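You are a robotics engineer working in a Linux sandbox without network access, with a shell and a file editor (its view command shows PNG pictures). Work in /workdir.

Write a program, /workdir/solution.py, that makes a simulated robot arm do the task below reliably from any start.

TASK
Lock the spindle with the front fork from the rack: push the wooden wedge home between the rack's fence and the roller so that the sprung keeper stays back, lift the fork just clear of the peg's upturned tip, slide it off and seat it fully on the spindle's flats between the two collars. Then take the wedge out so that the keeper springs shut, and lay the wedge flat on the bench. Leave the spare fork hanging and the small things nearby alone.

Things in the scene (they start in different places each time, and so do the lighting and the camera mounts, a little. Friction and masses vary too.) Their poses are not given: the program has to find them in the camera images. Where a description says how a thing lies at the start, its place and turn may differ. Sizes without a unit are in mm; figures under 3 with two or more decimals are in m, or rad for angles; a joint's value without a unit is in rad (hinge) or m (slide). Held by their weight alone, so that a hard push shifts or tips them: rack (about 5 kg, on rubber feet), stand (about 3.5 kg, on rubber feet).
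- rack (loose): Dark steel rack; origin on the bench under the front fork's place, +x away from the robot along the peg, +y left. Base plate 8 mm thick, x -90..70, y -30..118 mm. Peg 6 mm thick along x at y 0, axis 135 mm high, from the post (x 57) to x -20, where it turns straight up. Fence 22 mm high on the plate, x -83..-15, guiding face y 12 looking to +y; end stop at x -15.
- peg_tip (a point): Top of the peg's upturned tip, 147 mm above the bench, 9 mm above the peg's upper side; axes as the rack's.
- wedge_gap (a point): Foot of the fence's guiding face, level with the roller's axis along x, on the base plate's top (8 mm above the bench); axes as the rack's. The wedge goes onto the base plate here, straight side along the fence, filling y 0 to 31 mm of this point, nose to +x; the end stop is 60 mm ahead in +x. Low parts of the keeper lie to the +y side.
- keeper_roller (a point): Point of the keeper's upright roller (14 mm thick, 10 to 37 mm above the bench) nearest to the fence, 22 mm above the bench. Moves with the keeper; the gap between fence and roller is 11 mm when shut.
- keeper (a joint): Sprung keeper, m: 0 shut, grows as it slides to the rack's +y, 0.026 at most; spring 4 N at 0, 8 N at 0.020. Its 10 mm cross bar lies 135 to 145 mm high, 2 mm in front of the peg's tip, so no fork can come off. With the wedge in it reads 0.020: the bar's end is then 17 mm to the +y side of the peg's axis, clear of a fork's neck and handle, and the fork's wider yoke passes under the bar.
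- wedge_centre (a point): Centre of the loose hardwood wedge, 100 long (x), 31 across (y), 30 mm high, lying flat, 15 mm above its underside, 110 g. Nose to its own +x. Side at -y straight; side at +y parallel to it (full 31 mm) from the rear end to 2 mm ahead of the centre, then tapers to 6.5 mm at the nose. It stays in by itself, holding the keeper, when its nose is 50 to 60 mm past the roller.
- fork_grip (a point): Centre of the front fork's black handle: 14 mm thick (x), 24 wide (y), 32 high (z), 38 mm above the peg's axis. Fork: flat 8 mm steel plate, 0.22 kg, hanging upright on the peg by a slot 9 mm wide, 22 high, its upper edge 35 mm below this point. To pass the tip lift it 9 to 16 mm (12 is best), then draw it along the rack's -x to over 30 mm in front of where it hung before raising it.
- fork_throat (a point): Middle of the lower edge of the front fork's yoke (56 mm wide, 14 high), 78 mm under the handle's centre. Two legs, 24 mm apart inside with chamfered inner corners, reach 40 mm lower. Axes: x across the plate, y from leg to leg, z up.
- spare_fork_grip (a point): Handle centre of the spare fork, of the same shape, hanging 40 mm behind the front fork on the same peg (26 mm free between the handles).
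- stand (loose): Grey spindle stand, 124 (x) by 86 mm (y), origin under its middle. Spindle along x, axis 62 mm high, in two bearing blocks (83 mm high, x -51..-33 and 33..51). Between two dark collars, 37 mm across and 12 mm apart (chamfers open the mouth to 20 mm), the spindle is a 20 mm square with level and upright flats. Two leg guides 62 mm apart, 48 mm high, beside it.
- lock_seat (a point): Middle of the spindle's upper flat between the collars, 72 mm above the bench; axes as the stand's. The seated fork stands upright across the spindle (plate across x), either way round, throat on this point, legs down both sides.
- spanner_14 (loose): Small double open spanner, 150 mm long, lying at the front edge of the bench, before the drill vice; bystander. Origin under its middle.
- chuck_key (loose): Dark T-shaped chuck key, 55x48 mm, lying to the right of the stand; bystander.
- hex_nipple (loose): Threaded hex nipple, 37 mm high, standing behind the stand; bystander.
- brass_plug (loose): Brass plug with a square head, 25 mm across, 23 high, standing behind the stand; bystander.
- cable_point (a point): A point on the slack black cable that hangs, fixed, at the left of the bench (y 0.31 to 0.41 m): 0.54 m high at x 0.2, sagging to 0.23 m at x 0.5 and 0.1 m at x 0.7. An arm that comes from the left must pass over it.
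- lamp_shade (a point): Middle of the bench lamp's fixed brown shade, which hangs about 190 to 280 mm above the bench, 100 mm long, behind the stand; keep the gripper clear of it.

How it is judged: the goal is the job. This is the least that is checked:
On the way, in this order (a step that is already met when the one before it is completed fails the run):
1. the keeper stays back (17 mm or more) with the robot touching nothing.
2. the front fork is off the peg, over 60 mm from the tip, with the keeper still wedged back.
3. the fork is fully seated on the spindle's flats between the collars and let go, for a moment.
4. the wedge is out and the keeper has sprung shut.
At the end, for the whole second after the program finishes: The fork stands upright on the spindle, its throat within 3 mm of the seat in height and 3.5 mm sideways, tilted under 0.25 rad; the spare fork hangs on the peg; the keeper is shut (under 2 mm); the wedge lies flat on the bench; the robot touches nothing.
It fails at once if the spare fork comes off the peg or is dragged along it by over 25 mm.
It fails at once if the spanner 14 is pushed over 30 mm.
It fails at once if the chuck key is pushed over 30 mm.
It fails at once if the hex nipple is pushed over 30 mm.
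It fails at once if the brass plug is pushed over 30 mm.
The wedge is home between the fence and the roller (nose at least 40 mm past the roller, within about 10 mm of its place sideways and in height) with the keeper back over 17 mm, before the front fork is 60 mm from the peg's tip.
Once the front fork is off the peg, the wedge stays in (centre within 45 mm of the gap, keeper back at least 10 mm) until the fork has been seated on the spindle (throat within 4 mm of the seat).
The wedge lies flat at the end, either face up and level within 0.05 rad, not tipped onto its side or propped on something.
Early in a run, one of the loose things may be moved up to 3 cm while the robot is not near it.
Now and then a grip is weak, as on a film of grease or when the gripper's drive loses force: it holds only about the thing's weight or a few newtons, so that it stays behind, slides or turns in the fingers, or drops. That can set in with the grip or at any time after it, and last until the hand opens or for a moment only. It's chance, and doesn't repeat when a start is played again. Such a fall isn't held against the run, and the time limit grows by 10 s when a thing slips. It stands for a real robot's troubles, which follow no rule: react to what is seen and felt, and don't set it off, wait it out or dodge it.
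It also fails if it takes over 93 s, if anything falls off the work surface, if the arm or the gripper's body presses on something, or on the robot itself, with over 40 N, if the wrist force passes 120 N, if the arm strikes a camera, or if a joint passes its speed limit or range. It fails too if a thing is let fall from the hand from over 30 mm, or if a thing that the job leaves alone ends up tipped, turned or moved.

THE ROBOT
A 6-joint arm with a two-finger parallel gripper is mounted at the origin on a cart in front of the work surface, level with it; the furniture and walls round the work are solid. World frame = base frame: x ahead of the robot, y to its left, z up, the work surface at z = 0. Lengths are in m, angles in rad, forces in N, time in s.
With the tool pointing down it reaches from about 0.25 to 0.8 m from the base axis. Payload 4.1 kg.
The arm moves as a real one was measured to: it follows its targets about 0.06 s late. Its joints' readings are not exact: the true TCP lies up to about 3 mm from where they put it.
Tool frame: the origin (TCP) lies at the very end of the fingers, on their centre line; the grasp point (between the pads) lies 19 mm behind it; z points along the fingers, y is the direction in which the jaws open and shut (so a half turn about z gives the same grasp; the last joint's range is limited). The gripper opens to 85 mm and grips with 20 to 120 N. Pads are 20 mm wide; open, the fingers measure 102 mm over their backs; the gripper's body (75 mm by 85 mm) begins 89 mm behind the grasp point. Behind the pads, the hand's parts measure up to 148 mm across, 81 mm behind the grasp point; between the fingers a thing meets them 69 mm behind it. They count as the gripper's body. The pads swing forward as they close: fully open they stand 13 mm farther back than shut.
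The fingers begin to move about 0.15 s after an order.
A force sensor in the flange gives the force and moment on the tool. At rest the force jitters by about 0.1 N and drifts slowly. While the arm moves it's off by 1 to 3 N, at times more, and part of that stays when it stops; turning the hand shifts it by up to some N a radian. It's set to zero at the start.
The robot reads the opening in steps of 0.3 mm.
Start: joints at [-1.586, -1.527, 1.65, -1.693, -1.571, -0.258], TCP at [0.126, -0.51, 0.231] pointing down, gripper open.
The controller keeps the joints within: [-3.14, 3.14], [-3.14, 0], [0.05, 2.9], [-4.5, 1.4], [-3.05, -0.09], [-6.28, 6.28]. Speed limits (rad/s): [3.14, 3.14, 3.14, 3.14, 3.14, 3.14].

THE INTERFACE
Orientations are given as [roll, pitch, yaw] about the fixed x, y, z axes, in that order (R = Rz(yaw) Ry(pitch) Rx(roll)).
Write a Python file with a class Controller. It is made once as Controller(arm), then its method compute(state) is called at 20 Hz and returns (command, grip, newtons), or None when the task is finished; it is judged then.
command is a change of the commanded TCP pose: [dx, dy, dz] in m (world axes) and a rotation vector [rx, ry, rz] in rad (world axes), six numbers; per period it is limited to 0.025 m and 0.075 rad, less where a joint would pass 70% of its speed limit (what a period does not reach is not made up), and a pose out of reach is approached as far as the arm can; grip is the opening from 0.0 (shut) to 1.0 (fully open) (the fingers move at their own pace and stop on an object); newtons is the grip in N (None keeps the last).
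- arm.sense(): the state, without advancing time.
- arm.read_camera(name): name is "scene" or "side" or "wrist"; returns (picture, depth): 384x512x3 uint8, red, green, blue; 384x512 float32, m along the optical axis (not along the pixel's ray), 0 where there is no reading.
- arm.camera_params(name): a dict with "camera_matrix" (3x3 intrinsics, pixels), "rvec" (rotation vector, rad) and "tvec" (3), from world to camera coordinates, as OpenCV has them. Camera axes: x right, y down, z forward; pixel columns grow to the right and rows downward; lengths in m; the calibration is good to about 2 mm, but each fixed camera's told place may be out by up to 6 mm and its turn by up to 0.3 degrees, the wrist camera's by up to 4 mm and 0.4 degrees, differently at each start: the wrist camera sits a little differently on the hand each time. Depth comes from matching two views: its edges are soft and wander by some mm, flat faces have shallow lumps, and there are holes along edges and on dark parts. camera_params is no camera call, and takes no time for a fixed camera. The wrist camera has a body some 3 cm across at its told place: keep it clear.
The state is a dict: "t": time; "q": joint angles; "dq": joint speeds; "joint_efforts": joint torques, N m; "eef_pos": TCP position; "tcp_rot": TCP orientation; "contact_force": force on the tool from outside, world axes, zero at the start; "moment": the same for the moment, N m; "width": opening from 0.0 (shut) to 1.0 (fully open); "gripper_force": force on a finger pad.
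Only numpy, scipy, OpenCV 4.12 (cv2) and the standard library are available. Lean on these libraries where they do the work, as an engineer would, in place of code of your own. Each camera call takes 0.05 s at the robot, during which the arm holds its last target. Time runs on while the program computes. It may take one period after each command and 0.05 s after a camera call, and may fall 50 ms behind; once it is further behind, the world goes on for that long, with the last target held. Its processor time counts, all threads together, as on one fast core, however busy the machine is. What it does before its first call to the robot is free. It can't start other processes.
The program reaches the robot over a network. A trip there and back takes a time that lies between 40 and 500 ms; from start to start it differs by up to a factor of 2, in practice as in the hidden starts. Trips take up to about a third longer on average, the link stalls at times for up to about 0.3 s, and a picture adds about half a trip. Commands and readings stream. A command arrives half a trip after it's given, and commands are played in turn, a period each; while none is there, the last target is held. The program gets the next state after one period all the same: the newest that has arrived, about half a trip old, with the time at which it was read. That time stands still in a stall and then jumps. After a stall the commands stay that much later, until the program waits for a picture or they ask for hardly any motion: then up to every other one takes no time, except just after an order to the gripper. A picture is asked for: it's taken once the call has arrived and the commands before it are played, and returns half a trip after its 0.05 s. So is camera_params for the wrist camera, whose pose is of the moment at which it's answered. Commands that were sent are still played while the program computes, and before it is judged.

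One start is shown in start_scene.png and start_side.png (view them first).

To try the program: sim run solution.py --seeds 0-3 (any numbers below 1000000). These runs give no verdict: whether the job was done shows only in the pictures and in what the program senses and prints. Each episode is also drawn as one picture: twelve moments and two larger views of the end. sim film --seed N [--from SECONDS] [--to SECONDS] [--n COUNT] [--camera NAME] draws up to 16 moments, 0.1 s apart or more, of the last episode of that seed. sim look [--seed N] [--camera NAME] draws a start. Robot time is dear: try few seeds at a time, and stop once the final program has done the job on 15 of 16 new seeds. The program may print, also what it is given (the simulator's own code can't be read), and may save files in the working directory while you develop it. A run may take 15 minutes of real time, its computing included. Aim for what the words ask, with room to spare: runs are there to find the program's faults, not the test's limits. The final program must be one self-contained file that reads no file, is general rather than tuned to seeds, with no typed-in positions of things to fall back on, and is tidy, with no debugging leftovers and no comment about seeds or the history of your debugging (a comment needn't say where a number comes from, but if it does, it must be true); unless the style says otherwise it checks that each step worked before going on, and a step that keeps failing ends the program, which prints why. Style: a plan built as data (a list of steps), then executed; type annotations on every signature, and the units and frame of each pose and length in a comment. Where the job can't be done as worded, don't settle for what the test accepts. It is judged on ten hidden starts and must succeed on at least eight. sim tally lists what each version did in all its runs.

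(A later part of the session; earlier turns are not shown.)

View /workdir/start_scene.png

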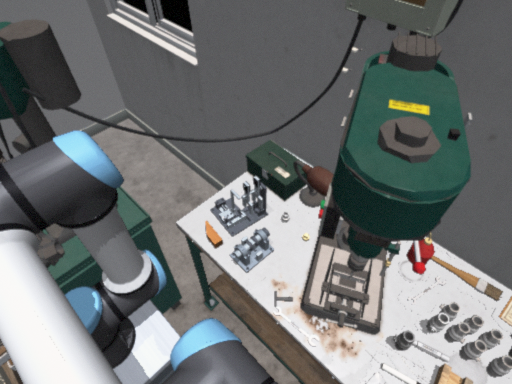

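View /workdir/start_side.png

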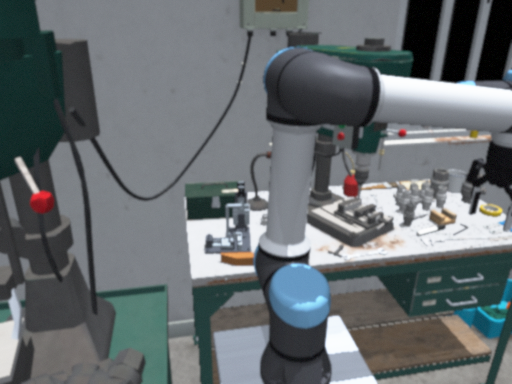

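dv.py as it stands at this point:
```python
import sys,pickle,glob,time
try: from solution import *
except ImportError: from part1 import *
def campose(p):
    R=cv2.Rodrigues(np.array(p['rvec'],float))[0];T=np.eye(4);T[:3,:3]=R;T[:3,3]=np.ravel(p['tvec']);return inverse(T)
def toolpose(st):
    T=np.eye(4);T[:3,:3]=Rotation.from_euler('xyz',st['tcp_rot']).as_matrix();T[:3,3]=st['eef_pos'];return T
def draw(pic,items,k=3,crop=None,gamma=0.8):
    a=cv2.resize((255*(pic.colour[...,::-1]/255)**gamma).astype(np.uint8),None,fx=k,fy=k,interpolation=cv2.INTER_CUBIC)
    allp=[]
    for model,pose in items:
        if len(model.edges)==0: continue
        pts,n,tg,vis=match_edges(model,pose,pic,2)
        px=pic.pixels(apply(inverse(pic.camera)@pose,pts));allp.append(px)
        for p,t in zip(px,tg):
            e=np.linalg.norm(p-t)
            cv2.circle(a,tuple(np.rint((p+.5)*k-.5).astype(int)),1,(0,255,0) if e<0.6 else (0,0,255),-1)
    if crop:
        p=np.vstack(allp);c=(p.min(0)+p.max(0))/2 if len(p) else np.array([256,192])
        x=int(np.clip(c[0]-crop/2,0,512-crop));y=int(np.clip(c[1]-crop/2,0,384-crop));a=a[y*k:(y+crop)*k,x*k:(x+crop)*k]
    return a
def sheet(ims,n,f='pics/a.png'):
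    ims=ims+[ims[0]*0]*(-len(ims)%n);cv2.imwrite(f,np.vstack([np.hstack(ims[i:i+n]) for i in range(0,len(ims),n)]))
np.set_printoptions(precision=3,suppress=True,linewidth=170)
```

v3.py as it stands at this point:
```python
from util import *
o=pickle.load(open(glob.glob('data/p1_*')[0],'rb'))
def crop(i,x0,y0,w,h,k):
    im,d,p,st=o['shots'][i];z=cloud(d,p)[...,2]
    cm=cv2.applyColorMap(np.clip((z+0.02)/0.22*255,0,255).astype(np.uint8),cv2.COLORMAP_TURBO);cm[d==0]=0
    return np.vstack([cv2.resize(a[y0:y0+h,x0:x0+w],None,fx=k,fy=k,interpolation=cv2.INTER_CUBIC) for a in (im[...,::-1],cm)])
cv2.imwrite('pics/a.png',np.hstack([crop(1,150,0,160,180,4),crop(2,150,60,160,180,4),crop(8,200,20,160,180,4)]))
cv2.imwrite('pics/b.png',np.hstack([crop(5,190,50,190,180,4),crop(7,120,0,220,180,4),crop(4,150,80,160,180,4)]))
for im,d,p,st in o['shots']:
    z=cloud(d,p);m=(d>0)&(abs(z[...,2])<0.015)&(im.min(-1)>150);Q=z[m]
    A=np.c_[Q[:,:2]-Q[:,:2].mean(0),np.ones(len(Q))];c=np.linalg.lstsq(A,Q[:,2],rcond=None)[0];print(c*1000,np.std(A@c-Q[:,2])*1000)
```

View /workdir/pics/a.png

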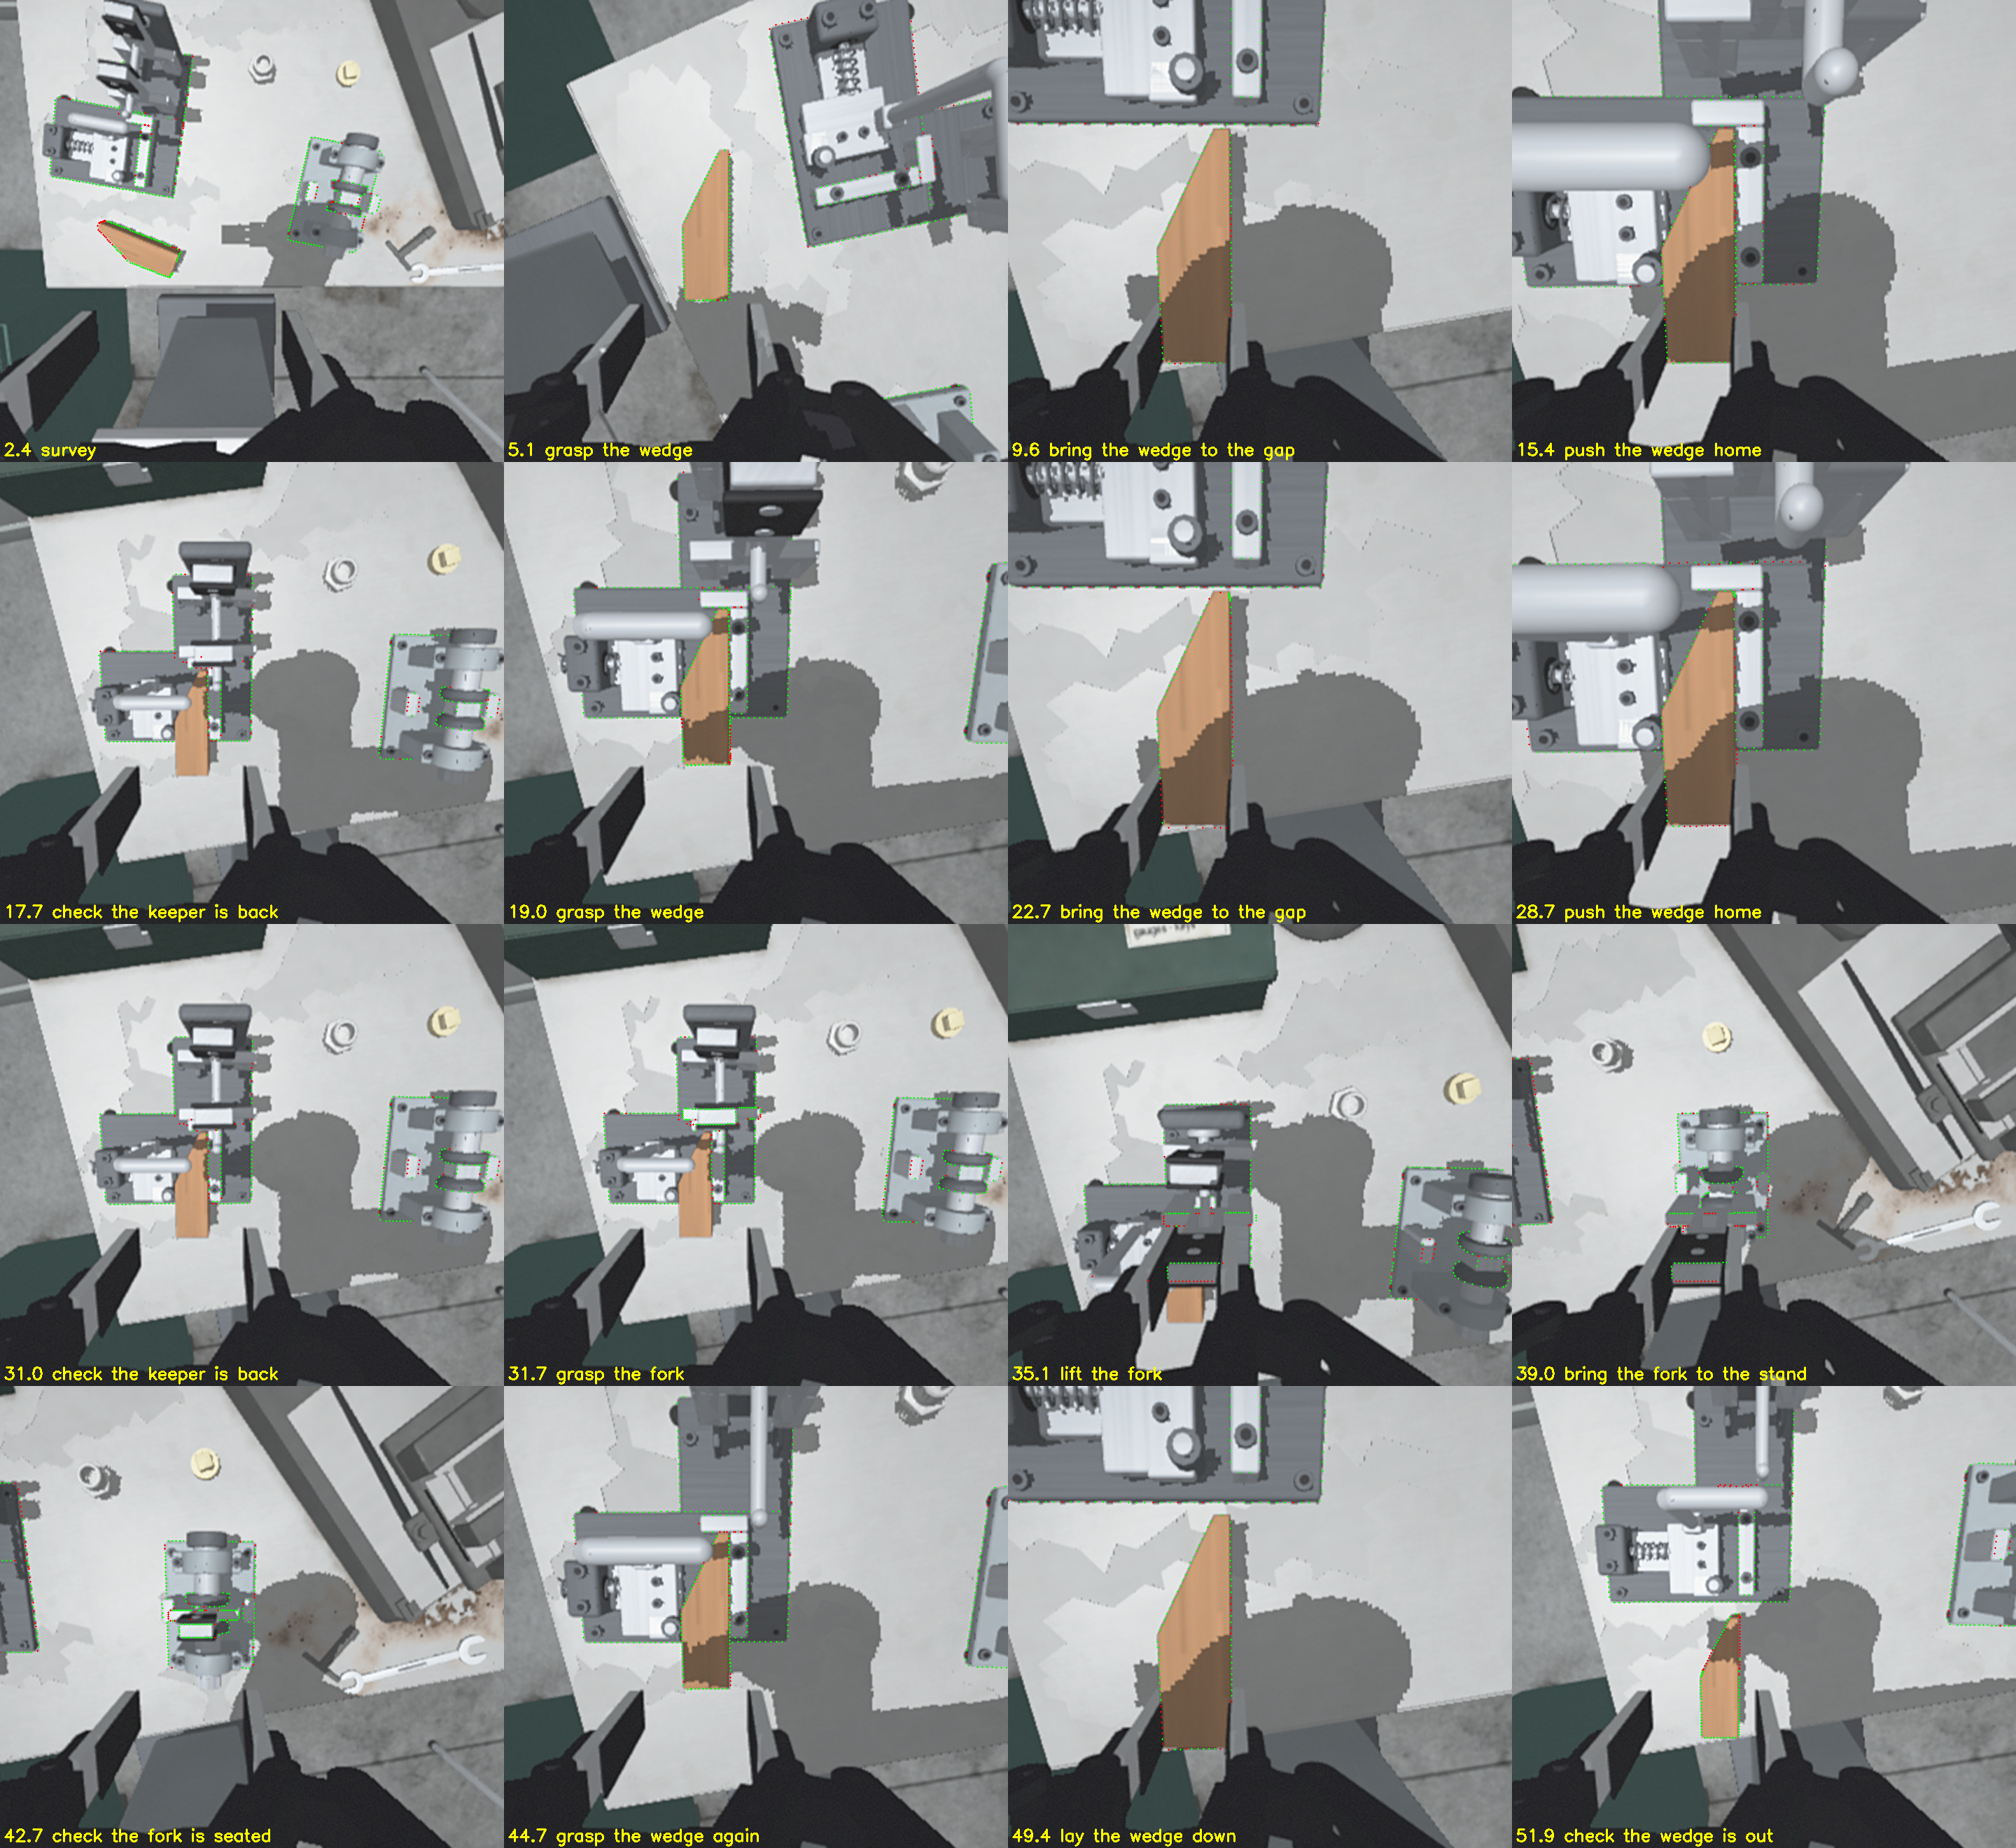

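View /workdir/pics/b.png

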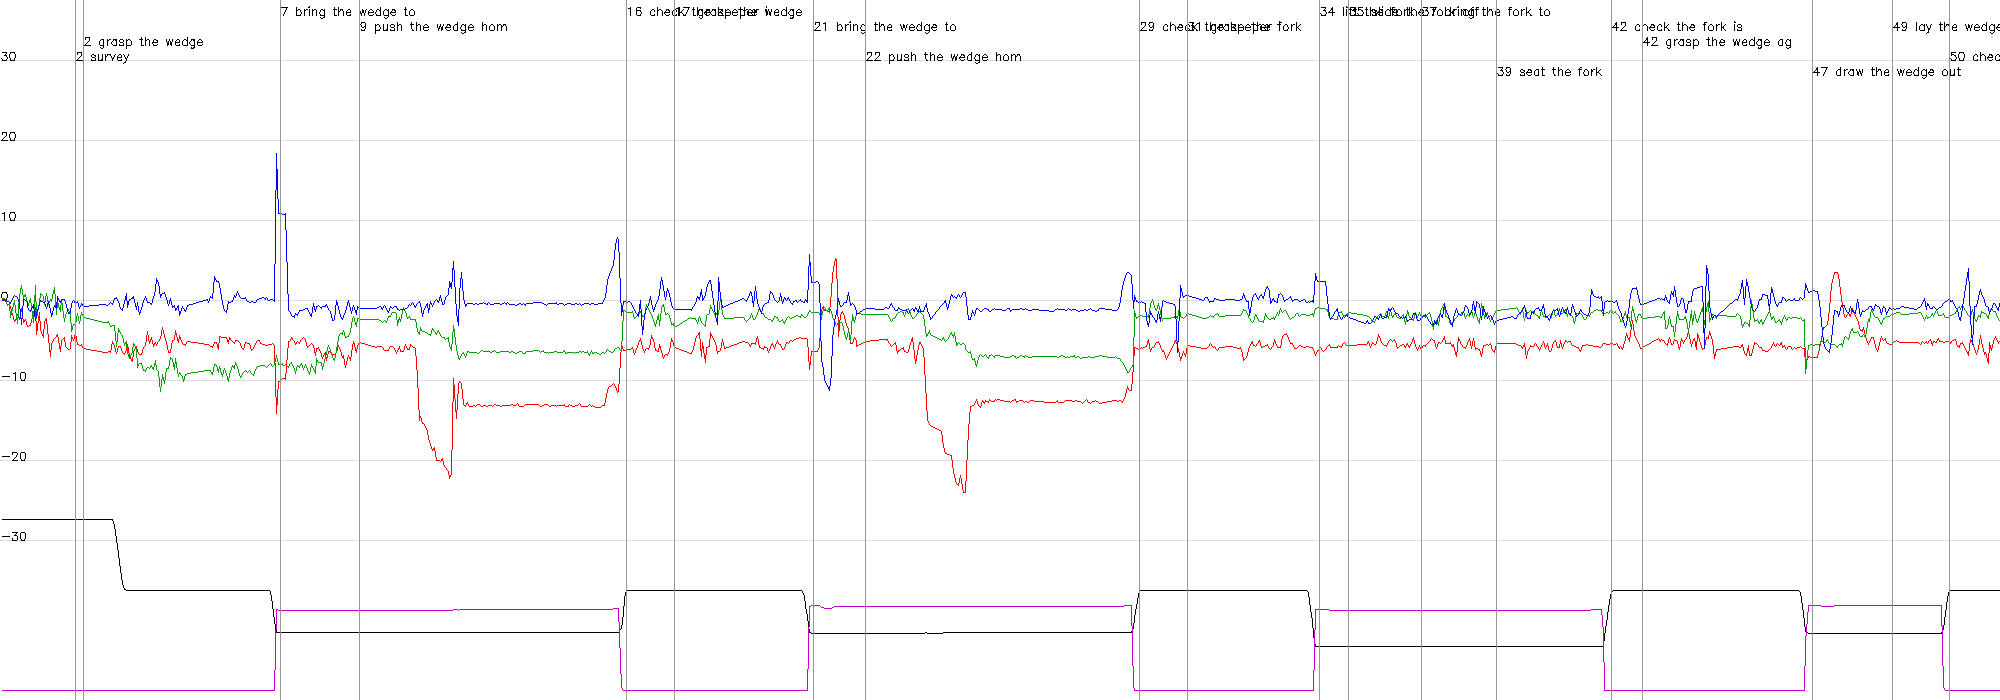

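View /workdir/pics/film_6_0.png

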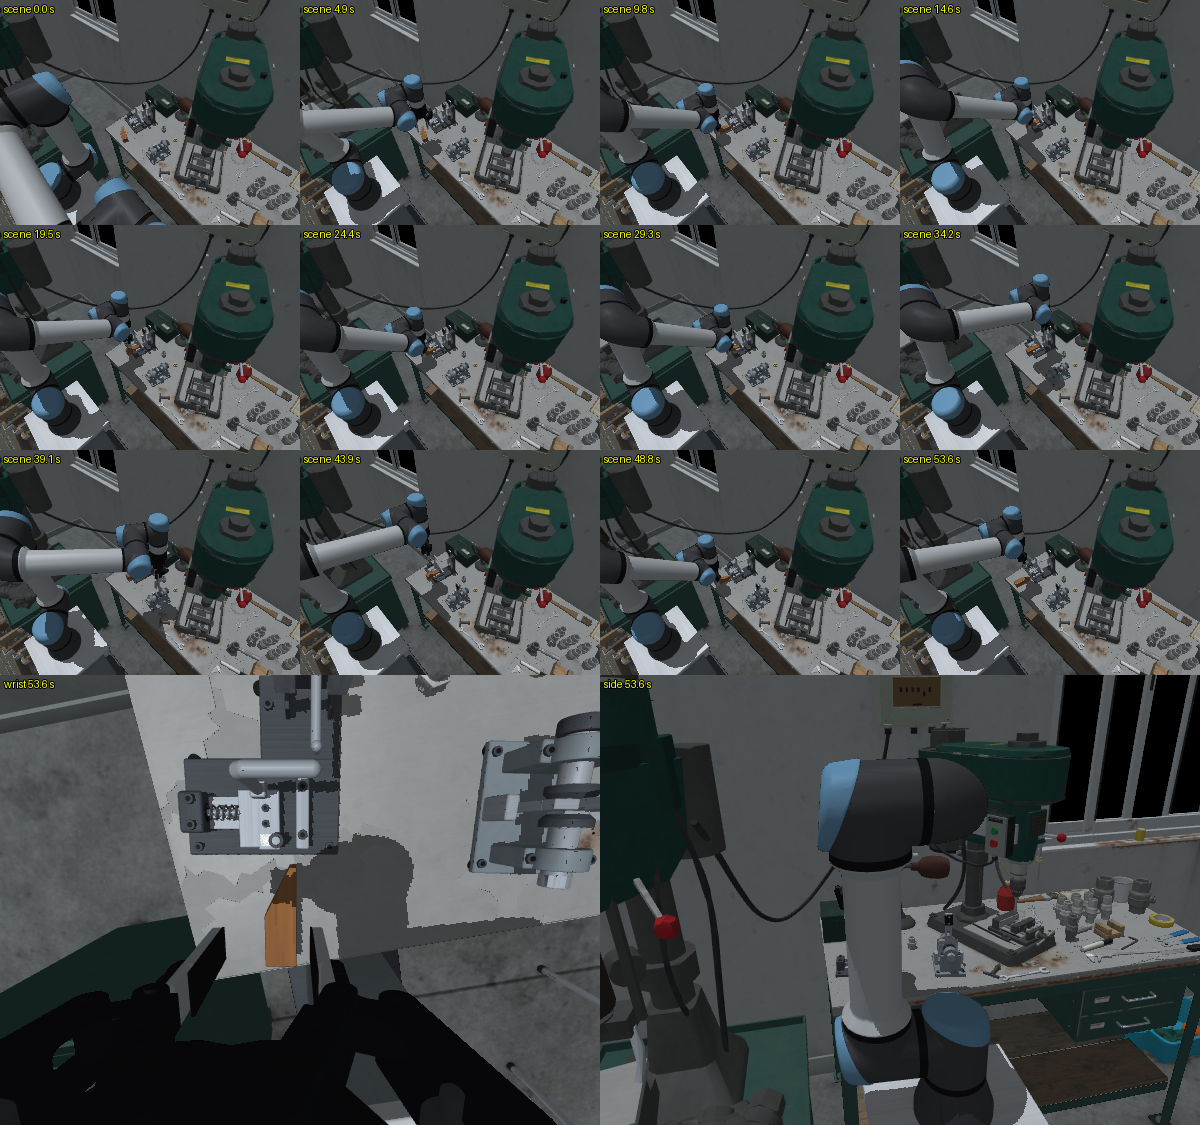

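```bash
cd /workdir; cat > t3.py <<'E'
from dv import *
o=pickle.load(open(sorted(glob.glob('data/r_*'))[0],'rb'))
def rect(p,pose,z,x0,x1,y0,y1,res,grid=10,gam=.7):
    pic=Picture(p['colour'],p['depth'],p['K'],p['camera'])
    xs=np.arange(x1,x0,-res);ys=np.arange(y1,y0,-res);X,Y=np.meshgrid(xs,ys,indexing='ij')
    uv=pic.pixels(apply(inverse(pic.camera)@pose,np.stack([X,Y,X*0+z],-1)/1000)).astype(np.float32)
    a=(255*(cv2.remap(pic.colour[...,::-1].copy(),uv,None,cv2.INTER_CUBIC).clip(0,255)/255)**gam).astype(np.uint8)
    for x in range(int(np.ceil(x0/grid))*grid,int(x1),grid):
        i=int(round((x1-x)/res));a[i:i+1,::4]=(0,0,255);cv2.putText(a,str(x),(0,i),0,.4,(255,0,0))
    for y in range(int(np.ceil(y0/grid))*grid,int(y1),grid):
        j=int(round((y1-y)/res));a[::4,j:j+1]=(0,0,255);cv2.putText(a,str(y),(j,12),0,.4,(255,0,0))
    return a
def fit(p,n): return [f[2] for f in p['fits'] if f[0]==n][-1]
if __name__=='__main__':
  P=o['pics'];ims=[]
  for i in (10,11): 
    fr=P[i]['tool']@inverse(FORK_GRASP@HAND_DOWN)
    for z in (16,-64): ims.append(rect(P[i],fr,z,-35,35,-35,35,.14,4))
  for i,fr in ((12,fit(P[12],'STAND')@FORK_SEATED),(9,fit(P[9],'RACK')@FORK_HUNG)):
    for z in (16,-64): ims.append(rect(P[i],fr,z,-35,35,-35,35,.14,4))
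  sheet(ims,4)
  ims=[]
  for i in (4,13,15):
    for z in (23,140): ims.append(rect(P[i],fit(P[i],'RACK'),z,-95,5,-15,120,.2))
  sheet(ims,2,'pics/b.png')
  for i in (13,15):
    p=P[i];pic=Picture(p['colour'],p['depth'],p['K'],p['camera']);c=apply(inverse(fit(p,'RACK')),pic.cloud(stride=1))*1000;k=20*(i==13)
    for x,y in ((-55,35+k),(-55,58+k),(-75,58+k),(-75,30+k),(-50,107),(-30,30+k),(-10,20),(-50,6)): print(x,y,np.sort(c[(abs(c[:,0]-x)<2)&(abs(c[:,1]-y)<2),2])[[0,-2,-1]])
E
python3 t3.py
```

View /workdir/pics/a.png

View /workdir/pics/b.png

```text
-55 55 [24.94  27.092 27.633]
-55 78 [25.005 26.973 27.58 ]
-75 78 [25.287 27.492 27.89 ]
-75 50 [39.481 41.379 43.161]
-50 107 [37.479 39.922 39.999]
-30 50 [143.02  146.793 147.123]
-10 20 [29.38  31.627 32.063]
-50 6 [28.963 31.187 31.197]
-55 35 [25.1   26.986 27.477]
-55 58 [24.664 26.514 26.683]
-75 58 [24.811 26.524 26.543]
-75 30 [38.249 40.875 41.05 ]
-50 107 [36.483 39.314 40.423]
-30 30 [ 12.297 146.182 146.527]
Traceback (most recent call last):
  File "/workdir/t3.py", line 28, in <module>
    for x,y in ((-55,35+k),(-55,58+k),(-75,58+k),(-75,30+k),(-50,107),(-30,30+k),(-10,20),(-50,6)): print(x,y,np.sort(c[(abs(c[:,0]-x)<2)&(abs(c[:,1]-y)<2),2])[[0,-2,-1]])
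                                                                                                              ~~~~~~~~~~~~~~~~~~~~~~~~~~~~~~~~~~~~~~~~~~~~~~~~~^^^^^^^^^^^
IndexError: index 0 is out of bounds for axis 0 with size 0
```

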